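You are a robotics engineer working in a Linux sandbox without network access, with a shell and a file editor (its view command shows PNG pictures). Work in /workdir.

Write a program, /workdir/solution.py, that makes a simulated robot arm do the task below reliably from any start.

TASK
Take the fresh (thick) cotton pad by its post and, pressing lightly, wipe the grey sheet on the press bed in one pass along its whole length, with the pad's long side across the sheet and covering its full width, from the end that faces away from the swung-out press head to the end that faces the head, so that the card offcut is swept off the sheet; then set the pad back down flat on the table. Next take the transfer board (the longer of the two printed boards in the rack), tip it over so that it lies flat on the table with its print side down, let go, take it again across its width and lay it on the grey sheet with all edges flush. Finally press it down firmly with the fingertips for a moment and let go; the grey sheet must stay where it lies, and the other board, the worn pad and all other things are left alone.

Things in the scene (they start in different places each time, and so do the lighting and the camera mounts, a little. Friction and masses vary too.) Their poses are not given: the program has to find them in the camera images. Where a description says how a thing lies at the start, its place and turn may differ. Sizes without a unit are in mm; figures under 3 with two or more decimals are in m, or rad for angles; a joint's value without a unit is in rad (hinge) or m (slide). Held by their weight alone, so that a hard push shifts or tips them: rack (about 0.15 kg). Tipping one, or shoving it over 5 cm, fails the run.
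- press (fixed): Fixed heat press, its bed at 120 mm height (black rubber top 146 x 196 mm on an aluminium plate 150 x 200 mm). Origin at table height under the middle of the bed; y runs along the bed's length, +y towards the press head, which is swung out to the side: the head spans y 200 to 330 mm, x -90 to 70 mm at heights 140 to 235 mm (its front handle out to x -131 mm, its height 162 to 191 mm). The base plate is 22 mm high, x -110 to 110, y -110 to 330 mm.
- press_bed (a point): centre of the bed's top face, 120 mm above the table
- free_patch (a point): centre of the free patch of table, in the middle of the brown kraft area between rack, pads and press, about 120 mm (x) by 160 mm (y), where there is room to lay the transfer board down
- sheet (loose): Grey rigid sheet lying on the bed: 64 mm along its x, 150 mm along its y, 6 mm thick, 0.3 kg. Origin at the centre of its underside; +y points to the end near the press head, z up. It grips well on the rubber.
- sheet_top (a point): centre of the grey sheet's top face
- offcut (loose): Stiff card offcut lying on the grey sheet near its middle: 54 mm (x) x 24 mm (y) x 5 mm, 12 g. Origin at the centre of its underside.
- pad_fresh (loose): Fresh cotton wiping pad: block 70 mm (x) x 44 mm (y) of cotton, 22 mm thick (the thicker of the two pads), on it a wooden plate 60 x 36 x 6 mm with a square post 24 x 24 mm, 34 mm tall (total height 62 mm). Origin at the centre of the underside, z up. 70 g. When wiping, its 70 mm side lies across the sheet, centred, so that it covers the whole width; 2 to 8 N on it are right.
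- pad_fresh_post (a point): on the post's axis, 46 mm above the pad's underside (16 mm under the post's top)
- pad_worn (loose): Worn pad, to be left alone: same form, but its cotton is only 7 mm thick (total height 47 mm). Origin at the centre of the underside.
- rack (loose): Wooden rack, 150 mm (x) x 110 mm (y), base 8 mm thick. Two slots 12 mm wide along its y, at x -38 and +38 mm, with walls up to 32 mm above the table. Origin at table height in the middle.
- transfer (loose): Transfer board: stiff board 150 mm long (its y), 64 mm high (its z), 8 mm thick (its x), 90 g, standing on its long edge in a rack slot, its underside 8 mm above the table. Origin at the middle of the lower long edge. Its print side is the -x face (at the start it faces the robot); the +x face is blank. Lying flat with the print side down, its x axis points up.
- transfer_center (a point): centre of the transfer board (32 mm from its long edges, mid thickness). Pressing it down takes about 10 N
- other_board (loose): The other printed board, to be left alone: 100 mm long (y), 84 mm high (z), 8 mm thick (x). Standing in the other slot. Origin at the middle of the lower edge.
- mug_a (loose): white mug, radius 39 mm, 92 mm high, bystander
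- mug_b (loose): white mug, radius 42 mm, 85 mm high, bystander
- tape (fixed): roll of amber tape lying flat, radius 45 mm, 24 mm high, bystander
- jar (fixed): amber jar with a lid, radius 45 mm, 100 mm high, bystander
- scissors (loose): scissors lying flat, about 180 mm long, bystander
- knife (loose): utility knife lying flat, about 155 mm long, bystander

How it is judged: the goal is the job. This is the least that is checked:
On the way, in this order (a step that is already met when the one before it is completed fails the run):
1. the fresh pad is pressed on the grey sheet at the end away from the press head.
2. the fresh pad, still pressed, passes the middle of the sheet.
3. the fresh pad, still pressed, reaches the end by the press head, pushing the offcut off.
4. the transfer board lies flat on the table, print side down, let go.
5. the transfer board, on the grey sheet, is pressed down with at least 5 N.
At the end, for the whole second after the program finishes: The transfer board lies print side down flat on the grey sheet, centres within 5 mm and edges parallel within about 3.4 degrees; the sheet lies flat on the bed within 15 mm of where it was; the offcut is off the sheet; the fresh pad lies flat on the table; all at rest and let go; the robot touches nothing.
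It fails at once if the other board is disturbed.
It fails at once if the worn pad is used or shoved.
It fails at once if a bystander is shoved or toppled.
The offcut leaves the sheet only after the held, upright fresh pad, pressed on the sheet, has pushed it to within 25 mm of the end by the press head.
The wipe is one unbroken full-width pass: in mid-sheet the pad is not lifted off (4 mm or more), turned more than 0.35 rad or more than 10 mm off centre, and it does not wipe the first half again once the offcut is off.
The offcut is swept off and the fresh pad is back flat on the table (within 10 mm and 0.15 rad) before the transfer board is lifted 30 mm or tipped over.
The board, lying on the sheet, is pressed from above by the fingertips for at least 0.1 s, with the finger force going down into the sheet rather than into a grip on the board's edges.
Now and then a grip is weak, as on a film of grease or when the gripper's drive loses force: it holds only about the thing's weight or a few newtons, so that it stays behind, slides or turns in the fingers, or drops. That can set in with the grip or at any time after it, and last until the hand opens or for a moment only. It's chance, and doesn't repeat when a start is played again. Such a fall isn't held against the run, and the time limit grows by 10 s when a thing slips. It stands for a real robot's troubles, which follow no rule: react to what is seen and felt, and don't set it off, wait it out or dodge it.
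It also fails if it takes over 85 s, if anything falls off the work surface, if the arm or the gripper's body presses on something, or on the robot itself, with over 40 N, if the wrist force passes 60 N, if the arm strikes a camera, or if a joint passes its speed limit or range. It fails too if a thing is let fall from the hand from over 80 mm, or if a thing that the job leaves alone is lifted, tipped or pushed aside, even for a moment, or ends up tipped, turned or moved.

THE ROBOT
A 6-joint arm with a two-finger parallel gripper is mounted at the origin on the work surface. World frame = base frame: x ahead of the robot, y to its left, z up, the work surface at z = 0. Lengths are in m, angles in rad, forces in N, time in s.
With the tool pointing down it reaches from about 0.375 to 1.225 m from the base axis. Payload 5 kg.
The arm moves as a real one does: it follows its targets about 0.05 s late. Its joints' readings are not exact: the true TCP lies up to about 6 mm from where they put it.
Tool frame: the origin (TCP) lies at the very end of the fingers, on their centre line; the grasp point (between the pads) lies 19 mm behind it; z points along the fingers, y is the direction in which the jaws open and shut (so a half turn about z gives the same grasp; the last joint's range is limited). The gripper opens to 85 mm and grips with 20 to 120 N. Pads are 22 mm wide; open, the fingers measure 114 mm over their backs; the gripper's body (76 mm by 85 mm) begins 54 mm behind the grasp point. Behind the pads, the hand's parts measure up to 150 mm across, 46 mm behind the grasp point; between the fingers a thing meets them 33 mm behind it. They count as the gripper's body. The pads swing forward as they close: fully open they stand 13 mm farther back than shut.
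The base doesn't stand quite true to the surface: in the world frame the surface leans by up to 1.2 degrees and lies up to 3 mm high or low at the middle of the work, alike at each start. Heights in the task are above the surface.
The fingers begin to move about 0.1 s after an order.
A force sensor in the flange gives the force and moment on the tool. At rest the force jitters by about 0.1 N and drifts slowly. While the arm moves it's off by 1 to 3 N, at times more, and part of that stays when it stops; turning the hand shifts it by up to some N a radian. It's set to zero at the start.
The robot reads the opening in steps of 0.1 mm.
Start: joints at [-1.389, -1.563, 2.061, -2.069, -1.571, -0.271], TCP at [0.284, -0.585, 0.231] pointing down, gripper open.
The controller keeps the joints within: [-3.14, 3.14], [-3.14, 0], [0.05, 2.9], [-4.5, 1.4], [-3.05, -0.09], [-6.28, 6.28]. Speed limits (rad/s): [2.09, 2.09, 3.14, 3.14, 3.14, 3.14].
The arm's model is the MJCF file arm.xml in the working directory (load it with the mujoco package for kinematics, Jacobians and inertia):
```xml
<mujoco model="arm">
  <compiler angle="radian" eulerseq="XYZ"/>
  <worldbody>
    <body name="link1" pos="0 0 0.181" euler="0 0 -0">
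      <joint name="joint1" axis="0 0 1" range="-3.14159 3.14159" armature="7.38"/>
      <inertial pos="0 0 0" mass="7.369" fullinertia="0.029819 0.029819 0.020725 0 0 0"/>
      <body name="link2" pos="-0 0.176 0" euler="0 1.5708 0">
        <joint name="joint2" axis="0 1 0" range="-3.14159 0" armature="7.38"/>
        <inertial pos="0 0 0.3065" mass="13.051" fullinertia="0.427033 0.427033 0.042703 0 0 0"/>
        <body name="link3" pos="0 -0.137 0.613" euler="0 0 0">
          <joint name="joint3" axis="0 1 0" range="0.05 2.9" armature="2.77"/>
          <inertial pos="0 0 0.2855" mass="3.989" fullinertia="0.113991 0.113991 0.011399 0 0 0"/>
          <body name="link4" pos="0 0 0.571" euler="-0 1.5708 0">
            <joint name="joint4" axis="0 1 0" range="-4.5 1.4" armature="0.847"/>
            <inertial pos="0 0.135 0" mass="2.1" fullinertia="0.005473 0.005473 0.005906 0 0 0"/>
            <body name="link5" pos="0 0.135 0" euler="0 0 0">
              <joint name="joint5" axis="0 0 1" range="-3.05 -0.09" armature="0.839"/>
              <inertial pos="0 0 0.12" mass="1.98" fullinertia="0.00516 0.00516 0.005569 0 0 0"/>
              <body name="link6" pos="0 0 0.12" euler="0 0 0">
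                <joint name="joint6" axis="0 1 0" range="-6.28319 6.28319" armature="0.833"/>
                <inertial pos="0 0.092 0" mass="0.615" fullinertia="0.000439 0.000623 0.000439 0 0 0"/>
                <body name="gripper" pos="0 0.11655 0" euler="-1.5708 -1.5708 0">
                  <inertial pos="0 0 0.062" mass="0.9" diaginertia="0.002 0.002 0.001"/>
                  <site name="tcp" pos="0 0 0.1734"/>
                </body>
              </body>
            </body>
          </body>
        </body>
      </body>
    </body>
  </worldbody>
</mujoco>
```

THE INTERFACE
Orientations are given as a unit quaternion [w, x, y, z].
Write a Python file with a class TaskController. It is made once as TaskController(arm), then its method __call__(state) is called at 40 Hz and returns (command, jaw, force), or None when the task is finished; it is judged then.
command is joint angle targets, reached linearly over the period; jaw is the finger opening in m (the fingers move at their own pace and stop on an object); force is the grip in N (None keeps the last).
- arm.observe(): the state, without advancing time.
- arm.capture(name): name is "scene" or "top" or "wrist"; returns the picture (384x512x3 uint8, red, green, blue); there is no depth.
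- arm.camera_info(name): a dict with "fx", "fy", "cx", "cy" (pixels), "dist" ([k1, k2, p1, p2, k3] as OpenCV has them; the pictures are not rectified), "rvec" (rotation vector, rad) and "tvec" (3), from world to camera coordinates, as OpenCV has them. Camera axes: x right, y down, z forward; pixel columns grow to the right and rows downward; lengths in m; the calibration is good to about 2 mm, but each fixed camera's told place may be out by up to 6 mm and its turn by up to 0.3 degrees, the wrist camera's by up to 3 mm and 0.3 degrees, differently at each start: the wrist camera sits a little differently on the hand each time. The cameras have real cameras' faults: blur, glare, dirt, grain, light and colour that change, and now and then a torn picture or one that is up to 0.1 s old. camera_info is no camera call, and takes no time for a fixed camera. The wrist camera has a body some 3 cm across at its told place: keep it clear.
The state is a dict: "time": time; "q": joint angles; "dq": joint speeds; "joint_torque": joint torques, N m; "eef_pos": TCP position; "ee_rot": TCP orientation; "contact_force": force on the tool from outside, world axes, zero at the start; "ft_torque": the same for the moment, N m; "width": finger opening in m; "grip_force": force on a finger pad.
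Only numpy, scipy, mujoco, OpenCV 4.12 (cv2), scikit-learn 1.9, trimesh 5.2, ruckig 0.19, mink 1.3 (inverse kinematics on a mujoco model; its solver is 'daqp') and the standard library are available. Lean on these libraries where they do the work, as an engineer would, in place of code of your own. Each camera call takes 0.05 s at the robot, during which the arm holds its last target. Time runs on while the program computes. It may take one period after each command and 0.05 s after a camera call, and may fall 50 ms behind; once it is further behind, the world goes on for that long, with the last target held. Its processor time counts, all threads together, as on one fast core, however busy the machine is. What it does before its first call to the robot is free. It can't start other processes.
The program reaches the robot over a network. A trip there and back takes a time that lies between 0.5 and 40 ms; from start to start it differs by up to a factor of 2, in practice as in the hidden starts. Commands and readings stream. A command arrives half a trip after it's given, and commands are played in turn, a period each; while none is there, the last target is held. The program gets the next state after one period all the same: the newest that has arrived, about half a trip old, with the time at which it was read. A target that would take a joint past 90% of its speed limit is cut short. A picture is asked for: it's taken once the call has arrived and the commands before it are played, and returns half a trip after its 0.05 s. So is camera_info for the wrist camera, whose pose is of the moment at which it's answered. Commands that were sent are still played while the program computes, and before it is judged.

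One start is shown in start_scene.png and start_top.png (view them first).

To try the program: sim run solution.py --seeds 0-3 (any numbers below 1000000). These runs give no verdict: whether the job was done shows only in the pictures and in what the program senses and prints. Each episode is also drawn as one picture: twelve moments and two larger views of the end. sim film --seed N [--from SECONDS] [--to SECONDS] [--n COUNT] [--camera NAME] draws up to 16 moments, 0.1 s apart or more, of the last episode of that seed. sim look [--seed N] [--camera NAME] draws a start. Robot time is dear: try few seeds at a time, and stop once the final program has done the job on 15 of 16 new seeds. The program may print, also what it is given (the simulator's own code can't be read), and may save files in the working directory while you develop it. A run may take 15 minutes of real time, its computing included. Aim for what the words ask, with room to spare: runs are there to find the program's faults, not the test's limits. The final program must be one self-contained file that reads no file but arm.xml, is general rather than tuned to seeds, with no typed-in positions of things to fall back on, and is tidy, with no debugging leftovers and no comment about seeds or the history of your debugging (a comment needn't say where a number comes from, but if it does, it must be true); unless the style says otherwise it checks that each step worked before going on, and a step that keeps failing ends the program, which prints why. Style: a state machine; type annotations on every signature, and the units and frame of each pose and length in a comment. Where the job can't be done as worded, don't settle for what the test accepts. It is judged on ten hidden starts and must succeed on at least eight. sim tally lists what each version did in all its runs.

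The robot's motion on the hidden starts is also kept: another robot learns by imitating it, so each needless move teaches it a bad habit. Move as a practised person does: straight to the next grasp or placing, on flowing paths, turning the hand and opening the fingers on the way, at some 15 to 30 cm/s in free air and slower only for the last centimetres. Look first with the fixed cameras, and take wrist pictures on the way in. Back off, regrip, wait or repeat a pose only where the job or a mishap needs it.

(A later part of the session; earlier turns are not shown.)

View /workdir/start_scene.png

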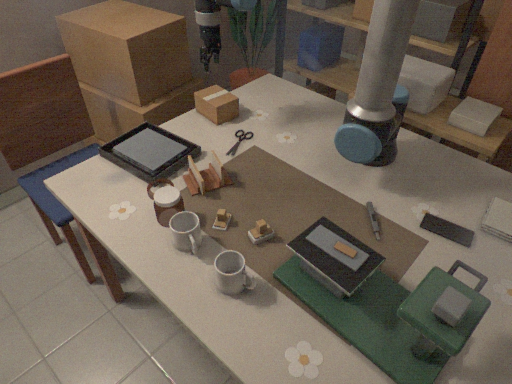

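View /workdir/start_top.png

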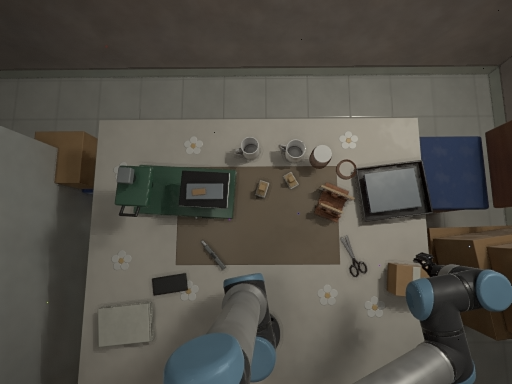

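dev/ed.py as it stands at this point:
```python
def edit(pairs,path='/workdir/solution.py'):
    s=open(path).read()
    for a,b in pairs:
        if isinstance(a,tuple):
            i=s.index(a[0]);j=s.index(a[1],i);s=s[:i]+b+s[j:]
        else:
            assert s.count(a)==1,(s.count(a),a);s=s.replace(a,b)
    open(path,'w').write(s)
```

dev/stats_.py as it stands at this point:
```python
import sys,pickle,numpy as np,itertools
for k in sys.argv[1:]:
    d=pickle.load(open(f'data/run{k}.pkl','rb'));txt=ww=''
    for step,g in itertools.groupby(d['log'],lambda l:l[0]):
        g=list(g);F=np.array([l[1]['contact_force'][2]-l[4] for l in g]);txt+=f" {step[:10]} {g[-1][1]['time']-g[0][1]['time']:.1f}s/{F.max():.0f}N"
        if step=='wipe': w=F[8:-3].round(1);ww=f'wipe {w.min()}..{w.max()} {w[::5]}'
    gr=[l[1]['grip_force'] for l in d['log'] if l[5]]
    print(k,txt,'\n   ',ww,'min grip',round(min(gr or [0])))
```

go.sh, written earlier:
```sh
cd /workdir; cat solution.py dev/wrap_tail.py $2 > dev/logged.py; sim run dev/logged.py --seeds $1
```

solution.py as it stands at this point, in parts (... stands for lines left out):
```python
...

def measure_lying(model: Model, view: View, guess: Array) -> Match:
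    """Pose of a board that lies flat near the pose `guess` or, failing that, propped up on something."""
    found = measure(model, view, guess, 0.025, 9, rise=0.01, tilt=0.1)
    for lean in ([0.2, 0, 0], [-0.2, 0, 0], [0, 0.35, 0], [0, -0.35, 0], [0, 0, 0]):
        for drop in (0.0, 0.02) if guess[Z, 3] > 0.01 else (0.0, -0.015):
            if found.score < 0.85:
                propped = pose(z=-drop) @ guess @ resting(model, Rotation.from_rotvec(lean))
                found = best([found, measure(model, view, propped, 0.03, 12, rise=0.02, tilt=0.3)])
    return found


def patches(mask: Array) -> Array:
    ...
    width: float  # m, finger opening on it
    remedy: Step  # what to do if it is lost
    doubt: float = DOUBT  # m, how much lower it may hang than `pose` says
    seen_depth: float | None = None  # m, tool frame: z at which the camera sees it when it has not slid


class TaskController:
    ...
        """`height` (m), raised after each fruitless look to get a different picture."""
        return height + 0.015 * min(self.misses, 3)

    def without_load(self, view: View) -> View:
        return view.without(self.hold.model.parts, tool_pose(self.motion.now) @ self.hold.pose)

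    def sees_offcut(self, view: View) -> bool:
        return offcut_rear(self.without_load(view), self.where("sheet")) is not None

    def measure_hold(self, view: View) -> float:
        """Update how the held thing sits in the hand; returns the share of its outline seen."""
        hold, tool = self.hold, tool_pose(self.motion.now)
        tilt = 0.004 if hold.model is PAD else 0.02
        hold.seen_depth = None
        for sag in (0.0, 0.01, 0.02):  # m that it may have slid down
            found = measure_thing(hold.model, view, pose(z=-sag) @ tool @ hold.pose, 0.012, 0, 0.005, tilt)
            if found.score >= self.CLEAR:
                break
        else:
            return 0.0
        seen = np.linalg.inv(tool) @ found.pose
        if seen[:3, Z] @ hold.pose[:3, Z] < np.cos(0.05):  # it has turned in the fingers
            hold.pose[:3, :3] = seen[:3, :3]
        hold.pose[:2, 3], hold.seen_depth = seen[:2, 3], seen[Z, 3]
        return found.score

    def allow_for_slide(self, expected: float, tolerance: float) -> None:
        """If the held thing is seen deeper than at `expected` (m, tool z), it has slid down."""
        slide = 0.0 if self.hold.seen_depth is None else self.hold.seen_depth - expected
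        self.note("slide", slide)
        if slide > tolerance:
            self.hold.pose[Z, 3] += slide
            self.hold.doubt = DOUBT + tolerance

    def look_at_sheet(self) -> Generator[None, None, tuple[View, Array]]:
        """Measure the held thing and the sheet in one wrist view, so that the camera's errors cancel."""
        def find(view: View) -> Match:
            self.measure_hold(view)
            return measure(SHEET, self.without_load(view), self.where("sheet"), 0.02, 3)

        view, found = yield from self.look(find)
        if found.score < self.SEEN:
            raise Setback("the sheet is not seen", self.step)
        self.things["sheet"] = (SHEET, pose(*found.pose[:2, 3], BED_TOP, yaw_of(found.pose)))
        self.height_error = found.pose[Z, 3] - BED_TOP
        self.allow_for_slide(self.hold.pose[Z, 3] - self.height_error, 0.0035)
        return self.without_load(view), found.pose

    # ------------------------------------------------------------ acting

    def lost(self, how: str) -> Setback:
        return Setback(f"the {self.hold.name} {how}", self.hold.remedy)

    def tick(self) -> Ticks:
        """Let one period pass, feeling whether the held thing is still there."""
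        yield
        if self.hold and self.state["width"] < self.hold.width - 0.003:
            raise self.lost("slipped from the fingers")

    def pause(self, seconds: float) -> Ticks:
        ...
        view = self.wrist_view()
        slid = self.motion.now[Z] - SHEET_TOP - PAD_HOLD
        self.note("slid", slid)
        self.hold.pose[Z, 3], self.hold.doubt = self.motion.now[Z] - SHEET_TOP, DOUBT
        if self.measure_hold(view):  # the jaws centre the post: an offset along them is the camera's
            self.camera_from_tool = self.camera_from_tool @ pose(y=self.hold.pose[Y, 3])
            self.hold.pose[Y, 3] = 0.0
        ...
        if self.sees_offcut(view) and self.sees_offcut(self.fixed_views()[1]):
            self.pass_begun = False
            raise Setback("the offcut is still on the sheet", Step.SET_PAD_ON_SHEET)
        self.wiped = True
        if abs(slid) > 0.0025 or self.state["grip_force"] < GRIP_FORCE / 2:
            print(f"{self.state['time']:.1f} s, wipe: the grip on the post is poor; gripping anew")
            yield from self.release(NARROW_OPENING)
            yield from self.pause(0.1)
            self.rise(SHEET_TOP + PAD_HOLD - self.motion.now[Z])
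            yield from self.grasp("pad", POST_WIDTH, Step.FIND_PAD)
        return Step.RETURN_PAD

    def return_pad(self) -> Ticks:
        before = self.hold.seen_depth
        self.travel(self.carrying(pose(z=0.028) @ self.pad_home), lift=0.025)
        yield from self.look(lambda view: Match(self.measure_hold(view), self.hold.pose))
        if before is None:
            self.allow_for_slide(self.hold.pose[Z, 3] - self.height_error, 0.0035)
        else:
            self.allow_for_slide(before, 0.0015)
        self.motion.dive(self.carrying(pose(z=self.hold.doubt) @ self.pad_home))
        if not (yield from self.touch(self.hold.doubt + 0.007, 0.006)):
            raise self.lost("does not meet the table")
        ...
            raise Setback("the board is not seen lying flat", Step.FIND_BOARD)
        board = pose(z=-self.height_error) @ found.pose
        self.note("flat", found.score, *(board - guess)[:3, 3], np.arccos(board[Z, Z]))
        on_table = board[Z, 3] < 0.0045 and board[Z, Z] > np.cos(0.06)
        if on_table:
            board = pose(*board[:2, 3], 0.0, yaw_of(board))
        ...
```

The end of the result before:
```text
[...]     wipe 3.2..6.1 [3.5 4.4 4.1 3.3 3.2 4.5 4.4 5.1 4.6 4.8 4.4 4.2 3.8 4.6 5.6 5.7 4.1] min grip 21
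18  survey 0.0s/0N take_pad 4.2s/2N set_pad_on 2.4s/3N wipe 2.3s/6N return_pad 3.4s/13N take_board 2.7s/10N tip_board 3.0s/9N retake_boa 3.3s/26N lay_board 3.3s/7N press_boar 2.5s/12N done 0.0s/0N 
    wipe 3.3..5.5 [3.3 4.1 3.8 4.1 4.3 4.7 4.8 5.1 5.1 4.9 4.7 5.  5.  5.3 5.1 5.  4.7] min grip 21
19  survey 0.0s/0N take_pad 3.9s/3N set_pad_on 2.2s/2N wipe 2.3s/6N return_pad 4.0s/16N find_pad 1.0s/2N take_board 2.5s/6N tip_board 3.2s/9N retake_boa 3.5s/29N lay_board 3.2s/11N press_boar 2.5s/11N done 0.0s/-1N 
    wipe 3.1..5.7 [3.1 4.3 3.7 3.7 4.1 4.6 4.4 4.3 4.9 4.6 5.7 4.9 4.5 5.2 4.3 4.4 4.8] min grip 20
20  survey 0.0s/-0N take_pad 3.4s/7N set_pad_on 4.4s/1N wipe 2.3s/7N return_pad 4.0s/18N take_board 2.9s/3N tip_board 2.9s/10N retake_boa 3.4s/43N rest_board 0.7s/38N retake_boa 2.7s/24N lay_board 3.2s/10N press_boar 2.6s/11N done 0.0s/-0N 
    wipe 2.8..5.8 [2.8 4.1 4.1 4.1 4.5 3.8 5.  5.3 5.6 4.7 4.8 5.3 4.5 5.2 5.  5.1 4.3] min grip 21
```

```bash
cd /workdir; cat > dev/e14.py <<'E'
from ed import edit
edit([
('    seen_depth: float | None = None  # m, tool frame: z at which the camera sees it when it has not slid\n',''),
('''    found = measure(model, view, guess, 0.025, 9, rise=0.01, tilt=0.1)
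    for lean in ([0.2, 0, 0], [-0.2, 0, 0], [0, 0.35, 0], [0, -0.35, 0], [0, 0, 0]):
        for drop in (0.0, 0.02) if guess[Z, 3] > 0.01 else (0.0, -0.015):
            if found.score < 0.85:
                propped = pose(z=-drop) @ guess @ resting(model, Rotation.from_rotvec(lean))
                found = best([found, measure(model, view, propped, 0.03, 12, rise=0.02, tilt=0.3)])
    return found
''','''    flat = measure(model, view, guess, 0.025, 9, rise=0.01)
    if flat.score > 0.8 and abs(flat.pose[Z, 3] - guess[Z, 3]) < 0.007:
        return flat
    leans = Rotation.from_rotvec([[0, 0, 0], [0.2, 0, 0], [-0.2, 0, 0], [0, 0.35, 0], [0, -0.35, 0]])
    shifts = (0.0, -0.02) if guess[Z, 3] > 0.01 else (0.0, 0.015)
    propped = best(measure(model, view, pose(z=shift) @ guess @ resting(model, lean), 0.03, 12, rise=0.02, tilt=0.3)
                   for lean, shift in product(leans, shifts))
    raised = propped.pose[Z, 3] - guess[Z, 3] > 0.005
    return propped if propped.score > flat.score + (0.0 if raised else 0.15) else flat
'''),
('on_table = board[Z, 3] < 0.0045 and','on_table = board[Z, 3] < 0.006 and'),
(('    def without_load','    # ------------------------------------------------------------ acting'),'''    def sees_offcut(self, view: View) -> bool:
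        """Whether the offcut shows on the sheet, beside the held pad."""
        beside = view.without(PAD.parts, tool_pose(self.motion.now) @ self.hold.pose)
        return offcut_rear(beside, self.where("sheet")) is not None

    def see_hold(self, view: View) -> Match:
        """The held thing in a wrist view; if it is not clear, where it is believed to be."""
        believed = tool_pose(self.motion.now) @ self.hold.pose
        tilt = 0.004 if self.hold.model is PAD else 0.02
        for sag in (0.0, 0.01, 0.02):  # m that it may have slid down
            found = measure_thing(self.hold.model, view, pose(z=-sag) @ believed, 0.012, 0, 0.005, tilt)
            if found.score >= self.CLEAR:
                return found
        return Match(0.0, believed)

    def update_hold(self, found: Match) -> None:
        """Take over how the held thing is seen to sit in the hand."""
        if found.score < self.CLEAR:
            return
        hold, seen = self.hold, np.linalg.inv(tool_pose(self.motion.now)) @ found.pose  # tool frame
        slide = deeper = seen[Z, 3] + self.height_error - hold.pose[Z, 3]
        if hold.model is PAD:
            # Its size gives its depth only roughly. An error there moves it along the line of
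            # sight, 1 in x for 3 in z, whereas a true slide goes straight down.
            slide = max(min(deeper, deeper + 3 * (seen[X, 3] - hold.pose[X, 3])), 0.0)
            seen[X, 3] += (deeper - slide * (slide > DOUBT)) / 3
        self.note("slide", deeper, slide, seen[X, 3] - hold.pose[X, 3])
        hold.pose[:2, 3] = seen[:2, 3]
        if slide > DOUBT:
            hold.pose[Z, 3] += slide
            hold.doubt = 2 * DOUBT
        if seen[:3, Z] @ hold.pose[:3, Z] < np.cos(0.05):  # it has turned in the fingers
            hold.pose[:3, :3], hold.doubt = seen[:3, :3], 3 * DOUBT

    def look_at_sheet(self) -> Generator[None, None, tuple[View, Array]]:
        """Measure the held thing and the sheet in one wrist view, so that the camera's errors
        cancel. Returns that view, the held thing masked, and the sheet's pose in it."""
        held: dict[View, Match] = {}

        def find(view: View) -> Match:
            held[view] = self.see_hold(view)
            return measure(SHEET, view.without(self.hold.model.parts, held[view].pose), self.where("sheet"), 0.02, 3)

        view, found = yield from self.look(find)
        if found.score < self.SEEN:
            raise Setback("the sheet is not seen", self.step)
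        self.things["sheet"] = (SHEET, pose(*found.pose[:2, 3], BED_TOP, yaw_of(found.pose)))
        self.height_error = found.pose[Z, 3] - BED_TOP
        self.update_hold(held[view])
        return view.without(self.hold.model.parts, held[view].pose), found.pose

'''),
('''        self.hold.pose[Z, 3], self.hold.doubt = self.motion.now[Z] - SHEET_TOP, DOUBT
        if self.measure_hold(view):  # the jaws centre the post: an offset along them is the camera's
            self.camera_from_tool = self.camera_from_tool @ pose(y=self.hold.pose[Y, 3])
            self.hold.pose[Y, 3] = 0.0
''','''        self.hold.pose[Z, 3], self.hold.doubt = self.motion.now[Z] - SHEET_TOP, DOUBT
'''),
('''        self.wiped = True
''','''        self.wiped = True
        # The jaws centre the post, so the offset that was seen along them is the camera's own.
        self.camera_from_tool = self.camera_from_tool @ pose(y=self.hold.pose[Y, 3])
        self.hold.pose[Y, 3] = 0.0
'''),
(('        before = self.hold.seen_depth','        self.motion.dive(self.carrying(pose(z=self.hold.doubt)'),'''        self.travel(self.carrying(pose(z=0.028) @ self.pad_home), lift=0.025)
        _, found = yield from self.look(self.see_hold)
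        self.update_hold(found)
'''),
])
E
(cd dev; python e14.py); bash dev/go.sh 13-14; bash dev/go.sh 8; python dev/stats_.py 21 22 23
```

```bash
cd /workdir; sed -n '/^class Step/,$p' solution.py
```

```text
seed 13: ran (29.24 s, 0.95 s of it while the program computed)
  peaks (forces smoothed over 0.04 s; joint_speed as a share of its limit): {'wrist_N': 19.84, 'joint_speed': 0.7}
  printed:
        padlook [1000.0, 1.3, -1.2, -0.4] 0.4
        slide [-0.4, 0.0, -0.3] -0.3
        offcut [15.0, 13.0] -0.3
        pad [567.2, 85.1, 0.6, -0.4, -0.3, 1.6, 32.0] -0.3
        slid [0.2] -0.3
        slide [1.3, 0.8, 0.3] 0.4
        home [571.1, -85.7, -0.3] 0.4
        rack [873.4, -1.5, 4.9, 2.4] 1.3
        tip [411.8, -69.7, -0.3] -0.5
        flat [995.5, -2.2, -3.9, 1.6, 0.9] -0.5
        table [412.8, -68.0, -0.5] -0.5
        slide [0.2, 0.2, 0.2] 1.2
        lay [-0.0, 2.4, 0.2, -0.1, -4.6] 1.2
        press [588.0, 145.5, -0.0] 1.2
        final [0.7, 0.3, 9.1, 0.2] 1.2
    done after 27.8 s
        log 21
seed 14: ran (34.2 s, 1.01 s of it while the program computed)
  peaks (forces smoothed over 0.04 s; joint_speed as a share of its limit): {'wrist_N': 15.9, 'joint_speed': 0.55}
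  printed:
        padlook [977.3, 4.9, -4.8, -1.9] 0.0
        slide [4.7, 4.7, 0.1] 0.0
        offcut [5.0, 5.0] 0.0
        pad [625.9, 189.4, 0.6, 1.0, 0.1, 1.6, 36.7] 0.1
        slid [0.2] 0.1
        slide [2.8, 1.7, 0.6] 0.1
        home [485.3, -207.0, -0.3] 0.1
        rack [683.2, -0.4, -4.6, 1.0] 1.5
    18.4 s, tip_board: the board slipped from the fingers
        inslot [305.7, 229.0] 1.6
        rack [765.1, -0.8, 11.4, 0.0] 1.5
        tip [446.5, -70.2, -0.4] 2.6
        flat [982.0, 2.4, 2.1, -1.7, 6.9] 2.6
        table [445.7, -73.7, -0.6] 2.6
        slide [0.1, 0.1, 0.0] 1.6
        lay [0.0, 1.1, 0.0, -0.8, -4.6] 1.6
        press [622.8, 251.9, -0.1] 1.6
        final [0.5, 0.7, 6.8, 0.8] 1.6
    done after 32.8 s
        log 22
seed 13 drawn, picture: /workdir/pics/film_44_13.png
seed 14 drawn, picture: /workdir/pics/film_44_14.png
2 run
seed 8: ran (34.78 s, 0.95 s of it while the program computed)
  peaks (forces smoothed over 0.04 s; joint_speed as a share of its limit): {'wrist_N': 11.06, 'joint_speed': 0.64}
  printed:
        padlook [989.1, 3.3, 8.0, -2.2] -1.5
        slide [2.9, 0.4, 0.1] -0.0
        offcut [6.0, 4.0] -0.0
        pad [577.7, 55.7, 0.6, -0.2, 0.1, -0.8, 32.0] 0.0
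        slid [0.4] 0.0
        slide [3.6, 2.7, 0.0] -1.5
        home [620.3, -83.9, -0.1] -1.5
        rack [610.6, 81.2, -6.2, -1.5] 1.3
    16.0 s, take_board: the transfer board is in the other slot
        rack [548.2, 0.3, -5.2, 4.6] 1.3
    18.7 s, tip_board: the board slipped from the fingers
        inslot [269.8, 228.9] 1.3
        rack [543.2, -1.5, -0.4, 3.5] 1.3
        tip [585.9, -258.9, -0.7] 1.3
        flat [1000.0, 4.2, -1.9, -0.1, 4.8] 1.3
        table [584.0, -259.2, -1.2] 1.3
        slide [0.3, 0.3, 0.9] 1.6
        lay [0.0, 1.5, 0.9, -0.1, -4.6] 1.6
        press [577.7, 118.9, 0.0] 1.6
        final [0.6, -0.7, 8.4, 0.1] 1.6
    done after 33.4 s
        log 23
seed 8 drawn, picture: /workdir/pics/film_45_8.png
1 run
21  survey 0.0s/0N take_pad 3.9s/3N set_pad_on 2.2s/3N wipe 2.3s/6N return_pad 3.3s/15N take_board 2.6s/8N tip_board 3.2s/10N retake_boa 3.5s/29N lay_board 3.2s/12N press_boar 2.5s/11N done 0.0s/-0N 
    wipe 3.4..5.6 [3.4 4.5 4.  4.5 4.2 4.6 4.7 4.5 4.9 4.7 5.2 5.6 4.6 5.1 5.4 4.5 4.1] min grip 20
22  survey 0.0s/-0N take_pad 3.4s/7N set_pad_on 4.1s/1N wipe 2.3s/8N return_pad 4.0s/18N take_board 2.9s/3N tip_board 0.6s/2N find_board 0.3s/1N take_board 1.9s/2N tip_board 2.9s/10N retake_boa 3.3s/20N lay_board 3.2s/10N press_boar 2.6s/11N done 0.0s/-1N 
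    wipe 2.3..5.9 [2.3 4.  3.6 4.  3.4 4.9 4.8 4.7 4.6 4.8 5.9 5.1 4.5 5.2 5.4 4.4 4.9] min grip 0
23  survey 0.0s/-0N take_pad 4.0s/2N set_pad_on 2.4s/2N wipe 2.3s/6N return_pad 3.5s/11N take_board 4.8s/3N tip_board 0.6s/1N find_board 0.7s/1N take_board 1.8s/3N tip_board 2.7s/8N retake_boa 3.4s/9N lay_board 3.2s/8N press_boar 2.5s/11N done 0.0s/0N 
    wipe 2.8..6.0 [2.8 4.8 3.8 4.2 4.2 5.4 4.5 5.3 4.7 4.6 5.5 5.9 4.5 5.1 4.6 6.  5.6] min grip 0
```

```text
class Step(Enum):
    SURVEY = "survey"
    TAKE_PAD = "take_pad"
    SET_PAD_ON_SHEET = "set_pad_on_sheet"
    WIPE = "wipe"
    RETURN_PAD = "return_pad"
    TAKE_BOARD = "take_board"
    TIP_BOARD = "tip_board"
    RETAKE_BOARD = "retake_board"
    TURN_BOARD = "turn_board"
    REST_BOARD = "rest_board"
    LAY_BOARD = "lay_board"
    PRESS_BOARD = "press_board"
    FIND_PAD = "find_pad"
    RIGHT_PAD = "right_pad"
    FIND_BOARD = "find_board"
    DONE = "done"


class Setback(Exception):
    """A step did not work; the machine goes on with `remedy`."""

    def __init__(self, reason: str, remedy: Step) -> None:
        super().__init__(reason)
        self.remedy = remedy


@dataclass
class Hold:
    name: str
    model: Model
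    pose: Array  # of the thing, in the tool frame
    width: float  # m, finger opening on it
    remedy: Step  # what to do if it is lost
    doubt: float = DOUBT  # m, how much lower it may hang than `pose` says


class TaskController:
    """State machine: each step is a generator that yields every period and returns the next step."""
    MAX_SETBACKS = 3  # per step
    CLEAR, SEEN = 0.75, 0.45  # shares of an outline: no second picture needed; least that is trusted

    def __init__(self, arm: Any) -> None:
        self.arm = arm
        self.state = arm.observe()
        self.motion = Motion(self.state["q"], self.tool())
        self.lens = arm.camera_info("wrist")
        self.camera_from_tool = extrinsics(self.lens) @ self.tool()
        self.height_error = 0.0  # m by which the wrist camera sees things too high
        self.opening, self.grip = FULL_OPENING, GRIP_FORCE  # m and N, as ordered
        self.forces: deque[float] = deque(maxlen=40)  # N, recent upward force on the tool
        self.unloaded = 0.0  # N, its reading just before the last touch
        self.slack_periods = 0  # for how long the pressing force has been missing
        self.misses = 0  # wrist looks in a row that found nothing
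        self.things: dict[str, Placed] = {}
        self.surveyed: list[View] = []  # top and scene views of the undisturbed table
        self.hold: Hold | None = None
        self.pad_home: Array | None = None  # pose in which the fresh pad stood
        self.offcut_rear = 0.0  # m, sheet frame: y of the offcut's near end
        self.tipping: Tipping | None = None
        self.pass_begun = self.wiped = self.tipped = self.rested = False
        self.setbacks: Counter[Step] = Counter()
        self.step = Step.SURVEY
        self.machine = self.run()

    def __call__(self, state: dict[str, Any]) -> tuple[Array, float, float] | None:
        self.state = state
        self.forces.append(float(TABLE_FROM_WORLD[Z, :3] @ state["contact_force"]))
        try:
            next(self.machine)
        except StopIteration:
            return None
        joints = self.motion.advance()
        if joints is None:
            print(f"giving up in {self.step.value}: the path leaves the arm's reach")
            return None
        return joints, self.opening, self.grip

    def run(self) -> Ticks:
        while self.step is not Step.DONE:
            try:
                self.step = yield from getattr(self, self.step.value)()
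            except Setback as setback:
                print(f"{self.state['time']:.1f} s, {self.step.value}: {setback}")
                self.setbacks[self.step] += 1
                self.motion.brake(8)
                while len(self.motion.ahead):
                    yield
                if self.setbacks[self.step] > self.MAX_SETBACKS or setback.remedy is Step.DONE:
                    print(f"giving up in {self.step.value}: {setback}")
                    return
                self.step = setback.remedy
        print(f"done after {self.state['time']:.1f} s")

    # ------------------------------------------------------------ sensing

    def tool(self) -> Array:
        """Measured pose of the tool."""
        turn = Rotation.from_quat(self.state["ee_rot"], scalar_first=True)
        return TABLE_FROM_WORLD @ rigid(turn, self.state["eef_pos"])

    def where(self, name: str) -> Array:
        return self.things[name][1]

    def last_place(self, name: str) -> Array:
        """Pose of a thing if it rests flat where it was last put or taken from."""
        x, y, z = self.where(name)[:3, 3]
        support = support_height(np.array([x, y, z]), self.things)
        return pose(x, y, support if support < z + 0.01 else 0.0, yaw_of(self.where(name)))

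    def fixed_views(self) -> list[View]:
        lenses = {name: self.arm.camera_info(name) for name in ("top", "scene")}
        return [View(self.arm.capture(name), lens, extrinsics(lens)) for name, lens in lenses.items()]

    def wrist_view(self) -> View:
        """A wrist picture with the gripper masked; the hand must be at rest."""
        image = self.arm.capture("wrist")
        tool = tool_pose(self.motion.now)
        view = View(image, self.lens, self.camera_from_tool @ np.linalg.inv(tool))
        return view.without(gripper_parts(self.state["width"]), tool)

    def look(self, find: Callable[[View], Match], clear: float = CLEAR) -> Generator[None, None, tuple[View, Match]]:
        """Finish the queued motion and apply `find` to a wrist view; to a second one if in doubt."""
        yield from self.play()
        yield from self.pause(0.1)  # the arm lags, and the picture may be old
        view = self.wrist_view()
        found = find(view)
        if found.score < clear:
            yield from self.tick()
            second = self.wrist_view()
            view, found = max((view, found), (second, find(second)), key=lambda result: result[1].score)
        self.misses = self.misses + 1 if found.score < 0.3 else 0
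        return view, found

    def viewing_height(self, height: float) -> float:
        """`height` (m), raised after each fruitless look to get a different picture."""
        return height + 0.015 * min(self.misses, 3)

    def sees_offcut(self, view: View) -> bool:
        """Whether the offcut shows on the sheet, beside the held pad."""
        beside = view.without(PAD.parts, tool_pose(self.motion.now) @ self.hold.pose)
        return offcut_rear(beside, self.where("sheet")) is not None

    def see_hold(self, view: View) -> Match:
        """The held thing in a wrist view; if it is not clear, where it is believed to be."""
        believed = tool_pose(self.motion.now) @ self.hold.pose
        tilt = 0.004 if self.hold.model is PAD else 0.02
        for sag in (0.0, 0.01, 0.02):  # m that it may have slid down
            found = measure_thing(self.hold.model, view, pose(z=-sag) @ believed, 0.012, 0, 0.005, tilt)
            if found.score >= self.CLEAR:
                return found
        return Match(0.0, believed)

    def update_hold(self, found: Match) -> None:
        """Take over how the held thing is seen to sit in the hand."""
        if found.score < self.CLEAR:
            return
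        hold, seen = self.hold, np.linalg.inv(tool_pose(self.motion.now)) @ found.pose  # tool frame
        slide = deeper = seen[Z, 3] + self.height_error - hold.pose[Z, 3]
        if hold.model is PAD:
            # Its size gives its depth only roughly. An error there moves it along the line of
            # sight, 1 in x for 3 in z, whereas a true slide goes straight down.
            slide = max(min(deeper, deeper + 3 * (seen[X, 3] - hold.pose[X, 3])), 0.0)
            seen[X, 3] += (deeper - slide * (slide > DOUBT)) / 3
        self.note("slide", deeper, slide, seen[X, 3] - hold.pose[X, 3])
        hold.pose[:2, 3] = seen[:2, 3]
        if slide > DOUBT:
            hold.pose[Z, 3] += slide
            hold.doubt = 2 * DOUBT
        if seen[:3, Z] @ hold.pose[:3, Z] < np.cos(0.05):  # it has turned in the fingers
            hold.pose[:3, :3], hold.doubt = seen[:3, :3], 3 * DOUBT

    def look_at_sheet(self) -> Generator[None, None, tuple[View, Array]]:
        """Measure the held thing and the sheet in one wrist view, so that the camera's errors
        cancel. Returns that view, the held thing masked, and the sheet's pose in it."""
        held: dict[View, Match] = {}

        def find(view: View) -> Match:
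            held[view] = self.see_hold(view)
            return measure(SHEET, view.without(self.hold.model.parts, held[view].pose), self.where("sheet"), 0.02, 3)

        view, found = yield from self.look(find)
        if found.score < self.SEEN:
            raise Setback("the sheet is not seen", self.step)
        self.things["sheet"] = (SHEET, pose(*found.pose[:2, 3], BED_TOP, yaw_of(found.pose)))
        self.height_error = found.pose[Z, 3] - BED_TOP
        self.update_hold(held[view])
        return view.without(self.hold.model.parts, held[view].pose), found.pose

    # ------------------------------------------------------------ acting

    def lost(self, how: str) -> Setback:
        return Setback(f"the {self.hold.name} {how}", self.hold.remedy)

    def tick(self) -> Ticks:
        """Let one period pass, feeling whether the held thing is still there."""
        yield
        if self.hold and self.state["width"] < self.hold.width - 0.003:
            raise self.lost("slipped from the fingers")

    def pause(self, seconds: float) -> Ticks:
        for _ in range(round(seconds / PERIOD)):
            yield from self.tick()

    def play(self, left: int = 0) -> Ticks:
        """Play the queued motion until `left` periods of it remain."""
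        while len(self.motion.ahead) > left:
            yield from self.tick()

    def rise(self, distance: float) -> None:
        self.motion.add(stroke(upwards(distance), LIFT_SPEED))

    def hand_points(self) -> Array:
        """Points around the hand (m, tool frame)."""
        return hull_points(gripper_parts(max(self.state["width"], self.opening)) + GRIPPER_BODY + [CAMERA_BODY])

    def reachable(self, hand: Array, name: str, allowance: float = 0.002) -> bool:
        """Whether the arm can take the stance `hand`, with no thing but `name` reaching more
        than `allowance` (m) into the hand's way."""
        relief = Relief((thing for other, thing in self.things.items() if other != name), 0.005)
        lowest = relief.floor(hand[None], self.hand_points())[0] - TOP_MARGIN
        return bool(lowest < hand[Z] + allowance and elbow_span(hand[None])[0] > 0.255)

    def travel(self, goal: Array, lift: float = 0.0) -> None:
        """Queue a move to the stance `goal` that clears all things, first rising by `lift` (m)."""
        body = self.hand_points()
        if self.hold:
            body = np.vstack([body, apply(self.hold.pose, hull_points(self.hold.model.parts))])
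        others = (thing for name, thing in self.things.items() if not self.hold or name != self.hold.name)
        self.motion.hop(goal, Relief(others), body, lift)

    def approach(self, goal: Array, distance: float) -> None:
        """Queue a move to the stance `goal` whose last `distance` (m) runs along the fingers."""
        self.travel(goal - forwards(goal, distance))
        self.motion.add(stroke(forwards(goal, distance), 0.08), max(len(self.motion.ahead) - 4, 0))

    def carrying(self, target: Array) -> Array:
        """Stance that brings the held thing to the pose `target`."""
        return stance_of(target @ np.linalg.inv(self.hold.pose), self.motion.now[YAW])

    def over_sheet(self, along: float, above: float, reverse: bool) -> Array:
        """Stance with the held thing square over the sheet, at y = `along` (m, sheet frame) and
        `above` (m) its top; `reverse` turns it end for end."""
        return self.carrying(self.where("sheet") @ pose(0, along, SHEET_TOP - BED_TOP + above, np.pi * reverse))

    def touch(self, depth: float, speed: float) -> Generator[None, None, bool]:
        """Finish the queued descent and creep on, at `speed` (m/s) and by at most `depth` (m),
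        until something is felt. Returns whether it was; the hand then rests lightly on it."""
        lowest = self.motion.goal[Z] - depth
        while self.motion.now[Z] > lowest or len(self.motion.ahead):
            slow = len(self.motion.ahead) <= 4
            if slow:
                self.motion.add(upwards(-speed * PERIOD)[None])
            yield from self.tick()
            if self.motion.now[Z] > lowest + depth - 0.0005:
                self.unloaded = float(np.median(self.forces))
            if self.forces[-1] - self.unloaded > (2.6 if slow else 8.0):
                self.motion.brake(0)
                self.motion.now[Z] = self.tool()[Z, 3] - 0.0001
                return True
        return False

    def lean_on(self, force: float) -> Generator[None, None, float]:
        """One period of pressing down with `force` (N); returns the force felt."""
        felt = self.forces[-1] - self.unloaded
        self.slack_periods = self.slack_periods + 1 if felt < 0.6 * force else 0
        speed = 0.00035 * (felt - force) - 0.0002 * max(self.slack_periods - 8, 0)  # m/s, upwards
        self.motion.add(upwards(np.clip(speed, -0.003, 0.003) * PERIOD)[None])
        yield from self.tick()
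        return felt

    def grasp(self, name: str, width: float, remedy: Step) -> Ticks:
        """Shut the fingers, as the queued motion ends, on a thing `width` (m) across."""
        yield from self.play(2)
        self.opening, self.grip = 0.0, GRIP_FORCE
        widths = deque([1.0] * 3, maxlen=3)
        for period in range(60):
            yield
            widths.append(self.state["width"])
            if widths[0] - widths[-1] < 0.0005 and period > (7 if self.state["grip_force"] > GRIP_FORCE / 2 else 16):
                break
        if abs(widths[-1] - width + 0.0005) > 0.003:
            self.opening = max(NARROW_OPENING, min(widths[-1] + 0.014, FULL_OPENING))
            yield from self.pause(0.35)
            raise Setback(f"the fingers shut to {1000 * widths[-1]:.0f} mm, not on the {name}", remedy)
        model, frame = self.things[name]
        self.hold = Hold(name, model, np.linalg.inv(tool_pose(self.motion.goal)) @ frame, widths[-1], remedy)

    def release(self, opening: float) -> Ticks:
        """Open towards `opening` (m); returns as soon as the fingers are off the thing."""
        hold, self.hold, self.opening = self.hold, None, opening
        self.things[hold.name] = (hold.model, tool_pose(self.motion.now) @ hold.pose)
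        for _ in range(40):
            yield
            if self.state["width"] > hold.width + 0.002:
                return
        raise Setback("the fingers do not open", Step.DONE)

    # ------------------------------------------------------------ steps with the pad

    def survey(self) -> Ticks:
        views = self.fixed_views()
        things = survey(views)
        yield
        if things is None:
            raise Setback("the press, the sheet, the rack or a pad is not seen", Step.SURVEY)
        self.things, self.surveyed = things, views
        self.offcut_rear = offcut_rear(views[0], self.where("sheet")) or 0.0
        self.tipping = plan_tipping(things, views[0], self.pad_grasp_yaw())
< truncated lines 310-484 >
...[view], rest, 0.025, fan(16, 4), 0.002)[0] for rest in rests), 0.3)
        self.note("lying", found.score, *found.pose[:3, 3], found.pose[Z, Z])
        if found.score < 0.25:
            raise Setback("the toppled pad is not seen", Step.FIND_PAD)
        self.things["pad"] = (TOPPLED_PAD, found.pose)
        grasps = self.toppled_grasps()
        if not grasps:
            raise Setback("the toppled pad lies where the hand does not fit", Step.DONE)
        self.approach(grasps[0], 0.045)
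        yield from self.grasp("pad", POST_WIDTH, Step.FIND_PAD)

        spot, lean = self.tipping.lying[:2, 3], -0.72 * np.sign(grasps[0][PITCH])
        hands = [np.array([*spot, 0.0, grasps[0][YAW] + turn, lean, 0.0]) for turn in sorted(fan(165, 15), key=abs)]
        lowest = apply(tool_pose(hands[0]) @ self.hold.pose, hull_points(PAD.parts))[:, Z].min()
        places = [hand + upwards(-lowest) for hand in hands]
        place = next((hand for hand in places if self.reachable(hand, "pad")), None)
        if place is None:
            raise Setback("there is no room to stand the pad up", Step.DONE)
        self.travel(place + upwards(0.005), lift=0.03)
        yield from self.touch(0.02, 0.008)
        yield from self.release(NARROW_OPENING)
        yield from self.pause(0.3)
        self.motion.add(stroke(forwards(place, -0.04), 0.15))
        pad = self.where("pad")
        across = tool_pose(place)[:3, Y] @ pad[:3, :3]  # the pad's axis along the jaws keeps its heading
        yaw = place[YAW] + (np.pi / 2 if abs(across[X]) > 0.7 else 0.0)
        self.things["pad"] = (PAD, pose(*pad[:2, 3], 0.0, yaw))
        return Step.TAKE_PAD

    # ------------------------------------------------------------ steps with the board

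    def take_board(self) -> Ticks:
        guess, yaw = self.where("board"), self.tipping.grasp_yaw

        def find(view: View) -> Match:
            self.things.update(rack_with_boards([view], self.where("rack"), 0.05))
            return fit_edges(UPRIGHT_BOARD, view, self.where("board"), 0.002, 0.004)

        self.opening = NARROW_OPENING
        self.travel(stance(*guess[:2, 3], self.viewing_height(0.115), yaw))
        _, found = yield from self.look(find, self.SEEN)
        self.note("rack", found.score, *(np.linalg.inv(guess) @ found.pose)[:3, 3])
        if np.linalg.norm((self.where("board") - guess)[:2, 3]) > SLOT_OFFSET:
            raise Setback("the transfer board is in the other slot", Step.TAKE_BOARD)
        if found.score < 0.3:  # one of its long edges is often lost against the pale face
            raise Setback("the board is not seen standing", Step.FIND_BOARD)
        board = pose(*found.pose[:2, 3], guess[Z, 3], yaw_of(found.pose))
        self.things["board"] = (UPRIGHT_BOARD, board)
        yaw = nearest(yaw_of(board) + np.pi / 2, yaw, np.pi)
        self.motion.dive(stance(*board[:2, 3], board[Z, 3] + EDGE_HOLD, yaw))
        yield from self.grasp("board", BOARD_THICKNESS, Step.FIND_BOARD)
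        return Step.TIP_BOARD

    def tip_board(self) -> Ticks:
        self.travel(self.tipping.release + upwards(self.hold.doubt))
        yield from self.touch(0.006, 0.008)
        self.note("tip", *self.motion.now[:2], self.motion.now[Z] - self.tipping.release[Z])
        if self.motion.now[Z] > self.tipping.release[Z] + 0.03:
            raise Setback("the board met something on its way", Step.TIP_BOARD)
        yield from self.release(WIDE_OPENING)
        # The board sinks with the lower finger, and slides off it as the hand draws back.
        yield from self.pause(0.25)
        self.things["board"] = (FLAT_BOARD, self.tipping.lying)
        self.motion.add(stroke(forwards(self.motion.now, -0.02), 0.1))
        yield from self.play(6)
        return Step.RETAKE_BOARD

    def retake_board(self) -> Ticks:
        guess = self.where("board")
        model = replace(FLAT_BOARD, ground=RUBBER) if guess[Z, 3] > 0.1 else FLAT_BOARD
        yaw = nearest(yaw_of(guess) + np.pi / 2, self.motion.goal[YAW], np.pi)
        self.opening = WIDE_OPENING
        self.travel(stance(*guess[:2, 3], guess[Z, 3] + self.viewing_height(0.065), yaw))
        view, found = yield from self.look(lambda view: measure_lying(model, view, guess))
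        is_sheet = np.linalg.norm((found.pose - self.where("sheet"))[:3, 3] - [0, 0, self.height_error - 0.002]) < 0.005
        if found.score < self.SEEN or is_sheet:
            raise Setback("the board is not seen lying flat", Step.FIND_BOARD)
        board = pose(z=-self.height_error) @ found.pose
        self.note("flat", found.score, *(board - guess)[:3, 3], np.arccos(board[Z, Z]))
        on_table = board[Z, 3] < 0.006 and board[Z, Z] > np.cos(0.06)
        if on_table:
            board = pose(*board[:2, 3], 0.0, yaw_of(board))
        self.things["board"] = (FLAT_BOARD, board)
        if shows_print(view, found.pose):
            self.tipped = False
            if on_table and self.end_grasps(board):
                return Step.TURN_BOARD
            if self.rested:
                raise Setback("the board lies print side up, with no room to turn it over", Step.DONE)
        elif on_table:
            self.tipped = True
        quarter = nearest(np.pi / 2, yaw - yaw_of(board), np.pi)
        grip = stance_of(board @ tool_pose(stance(0, 0, FLAT_HOLD - finger_setback(BOARD_WIDTH), quarter)), yaw)
        if on_table and self.reachable(grip, "board", 0.008):
            self.motion.dive(np.r_[grip[:2], 0.0015 - finger_setback(WIDE_OPENING), grip[YAW:]])
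            yield from self.feel_table(FLAT_HOLD)
        else:
            shifted = [grip + np.r_[shift * board[:3, Y], 0, 0, 0] for shift in (0, 0.02, -0.02, 0.04, -0.04)]
            grip = next((hand for hand in shifted if self.reachable(hand, "board", 0.008)), None)
            if grip is None:
                raise Setback("the board lies where the hand does not fit", Step.DONE)
            self.approach(grip + upwards(0.004), 0.02)
            if (yield from self.touch(0.0035, 0.005)):
                self.rise(finger_setback(WIDE_OPENING) - finger_setback(BOARD_WIDTH) + 0.001)
        yield from self.grasp("board", BOARD_WIDTH, Step.FIND_BOARD)
        yield from self.draw_out()
        return Step.LAY_BOARD if self.tipped else Step.REST_BOARD

    def feel_table(self, gap: float) -> Ticks:
        """Touch the table with the open fingers, then rise so that their tips, which swing forward
        in shutting on the flat board, end `gap` (m) above it."""
        expected = self.motion.goal[Z] - 0.0015
        if not (yield from self.touch(0.007, 0.0035)):
            raise Setback("the fingertips do not find the table", Step.FIND_BOARD)
        self.note("table", *self.motion.now[:2], self.motion.now[Z] - expected)
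        self.things["board"] = (FLAT_BOARD, pose(z=self.motion.now[Z] - expected) @ self.where("board"))
        swing = (finger_setback(WIDE_OPENING) - finger_setback(BOARD_WIDTH)) * np.cos(self.motion.now[PITCH])
        self.motion.now[Z] += 0.0005
        self.rise(swing + gap - 0.0005)

    def end_grasps(self, board: Array) -> list[Array]:
        """Reachable stances across an end of a board lying at the pose `board`, the hand leaning
        outwards and its open fingertips just above the table."""
        hands = []
        for lean, side, end in product((0.75, 0.55), (-1, 1), (1, -1)):
            height = 0.0075 * np.sin(lean) + 0.0015 - finger_setback(WIDE_OPENING) * np.cos(lean)
            place = apply(board, [0, end * (0.060 - finger_setback(BOARD_WIDTH) * np.sin(lean)), height])
            hands.append(np.array([*place, nearest(yaw_of(board) + end * side * np.pi / 2, 0.0), side * lean, 0.0]))
        return [hand for hand in hands if self.reachable(hand, "board")]

    def turn_board(self) -> Ticks:
        """Turn a board that fell print side up end over end: stand it on its far end on the free
        patch, lean it past the upright and let it sink over."""
        grip = self.end_grasps(self.where("board"))[0]
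        self.approach(grip, 0.03)
        yield from self.feel_table(0.0008)
        yield from self.grasp("board", BOARD_WIDTH, Step.FIND_BOARD)
        side, patch = np.sign(grip[PITCH]), self.tipping.lying
        far_end = np.sign(self.where("board")[:2, Y] @ (self.where("board")[:2, 3] - grip[:2]))
        foot = apply(self.hold.pose, [0, 0.075 * far_end, BOARD_THICKNESS])  # tool frame

        def standing(way: int, overturn: float) -> Array:
            """Stance with the board `overturn` (rad) past upright, falling along `way` * patch y."""
            yaw = nearest(yaw_of(patch) - way * side * np.pi / 2, grip[YAW])
            hand = np.array([0, 0, 0, yaw, grip[PITCH] - side * (np.pi / 2 + overturn), 0.0])
            hand[:3] = apply(patch, [0, -0.075 * way, 0]) - apply(tool_pose(hand), foot)
            return hand

        ways = [way for way in (1, -1) if self.reachable(standing(way, 0.35), "board")]
        if not ways:
            yield from self.release(WIDE_OPENING)
            raise Setback("there is no room to turn the board over", Step.DONE)
        way = max(ways, key=lambda way: elbow_span(standing(way, 0.35)[None])[0])
        self.travel(standing(way, 0.12) + upwards(0.004), lift=0.03)
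        yield from self.pause(0.125)
        self.grip = 2.5 * GRIP_FORCE  # off the table now; the board must not swing in the fingers
        yield from self.touch(0.012, 0.006)
        self.motion.add(stroke(standing(way, 0.35) - standing(way, 0.12) + upwards(0.001), 0.08))
        yield from self.play()
        yield from self.release(FULL_OPENING)
        yield from self.pause(0.4)
        self.things["board"] = (FLAT_BOARD, patch)
        return Step.FIND_BOARD

    def draw_out(self) -> Ticks:
        """If an end of the held board is under the press's bed, slide it out lengthwise."""
        board, bed = self.where("board"), (BED, self.where("press"))
        if board[Z, 3] > BED_TOP / 2 or not covers(bed, board[:3, 3], 0.085):
            return
        away = board[:3, Y] * [1, 1, 0] * np.sign(board[:2, Y] @ (board - bed[1])[:2, 3])
        rim = apply(board, FLAT_BOARD.parts[0].rim(0.02)[:, :3])
        distance = next((d for d in np.arange(0, 0.1, 0.01) if not any(covers(bed, p + d * away, 0.008) for p in rim)), 0.1)
        if distance:
            self.rise(0.005)
            self.motion.add(stroke(np.r_[distance * away, 0, 0, 0], 0.1), 4)
            yield from self.play()

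    def rest_board(self) -> Ticks:
        """Lay a fallen board on the free patch, if possible so that it could be turned over there."""
        relief = Relief(thing for name, thing in self.things.items() if name != "board")
        turns = sorted(fan(165, 15), key=lambda turn: abs(yaw_of(np.linalg.inv(self.where("board")) @ pose(yaw=turn))))
        places = [place for place in (pose(*self.tipping.lying[:3, 3], turn) for turn in turns)
                  if relief.room(apply(place, hull_points(FLAT_BOARD.parts))[None])[0] > 0
                  and self.reachable(self.carrying(place), "board", 0.008)] + [self.tipping.lying]
        place = next((place for place in places if self.end_grasps(place)), places[0])
        self.travel(self.carrying(pose(z=0.004) @ place), lift=0.015)
        yield from self.touch(0.008, 0.006)
        yield from self.release(WIDE_OPENING)
        self.things["board"], self.rested = (FLAT_BOARD, place), True
        return Step.RETAKE_BOARD

    def lay_board(self) -> Ticks:
        reverse = self.hold.pose[X, Y] < 0  # the camera leads, to see the far ends of board and sheet
        self.travel(self.over_sheet(-0.035, self.viewing_height(0.025), reverse))
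        yield from self.look_at_sheet()
        self.motion.dive(self.over_sheet(0, self.hold.doubt, reverse))
        expected = self.motion.goal[Z] - self.hold.doubt
        yield from self.touch(self.hold.doubt + 0.002, 0.006)
        self.note("lay", self.motion.now[Z] - expected, self.height_error, *self.hold.pose[:3, 3])
        yield from self.release(BOARD_WIDTH + 0.008)
        return Step.PRESS_BOARD

    def press_board(self) -> Ticks:
        sheet, top = self.where("sheet"), SHEET_TOP + BOARD_THICKNESS
        above = stance(*sheet[:2, 3], max(top + 0.0025, self.motion.now[Z]), self.motion.now[YAW])
        self.motion.add(stroke(above - self.motion.now, LIFT_SPEED))
        yield from self.play(4)
        self.opening = 0.004
        yield from self.pause(0.4)
        if not (yield from self.touch(above[Z] - top + 0.004, 0.007)):
            raise Setback("the board is not felt on the sheet", Step.FIND_BOARD)
        self.note("press", *self.motion.now[:2], self.motion.now[Z] - top)
        firm = 0
        for _ in range(120):
            firm += (yield from self.lean_on(PRESS_FORCE)) > PRESS_FORCE - 2
            if firm * PERIOD > 0.4:
                break
        else:
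            raise Setback("the press does not get firm", Step.FIND_BOARD)

        def flush(view: View) -> Match:
            found = measure(replace(FLAT_BOARD, ground=RUBBER), view, pose(z=SHEET_TOP - BED_TOP) @ sheet, 0.015, 3)
            error = np.linalg.inv(sheet) @ found.pose  # sheet frame
            self.note("final", *error[:3, 3], yaw_of(error))
            return Match(found.score * (np.linalg.norm(error[:2, 3]) < 0.0032 and abs(yaw_of(error)) < 0.035), error)

        self.rise(0.05)
        _, found = yield from self.look(flush)
        if found.score < self.SEEN:
            raise Setback("the board is not flush with the sheet", Step.FIND_BOARD)
        return Step.DONE

    def find_board(self) -> Ticks:
        model = self.things["board"][0]
        views = yield from self.search_views(NARROW_OPENING if model is UPRIGHT_BOARD else WIDE_OPENING)
        if model is UPRIGHT_BOARD:  # it may just have stayed behind
            emptied = replace(FULL_RACK, parts=[*RACK.parts, FULL_RACK.parts[-1]])
            full, empty = (search(rack, views, self.where("rack"), 0.012, fan(3, 3), 0.003)[0].score
                           for rack in (FULL_RACK, emptied))
            self.note("inslot", full, empty)
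            if full > empty:
                return Step.TAKE_BOARD
        else:
            last = self.last_place("board")
            found = measure(FLAT_BOARD, views[0], last, 0.025, 9)
            self.note("stayed", found.score)
            if found.score >= self.CLEAR:
                self.things["board"] = (FLAT_BOARD, pose(*found.pose[:2, 3], last[Z, 3], yaw_of(found.pose)))
                return Step.RETAKE_BOARD
        found = find_fallen(FLAT_BOARD, [pose()], fan(84, 12), views, self.surveyed, self.motion.now, self.things)
        self.note("findboard", found.score, *found.pose[:3, 3])
        if found.score < 0.18:
            raise Setback("the board is not found anywhere", Step.FIND_BOARD)
        self.things["board"] = (FLAT_BOARD, found.pose)
        return Step.RETAKE_BOARD

    def note(self, *a: Any) -> None:
        pass
```

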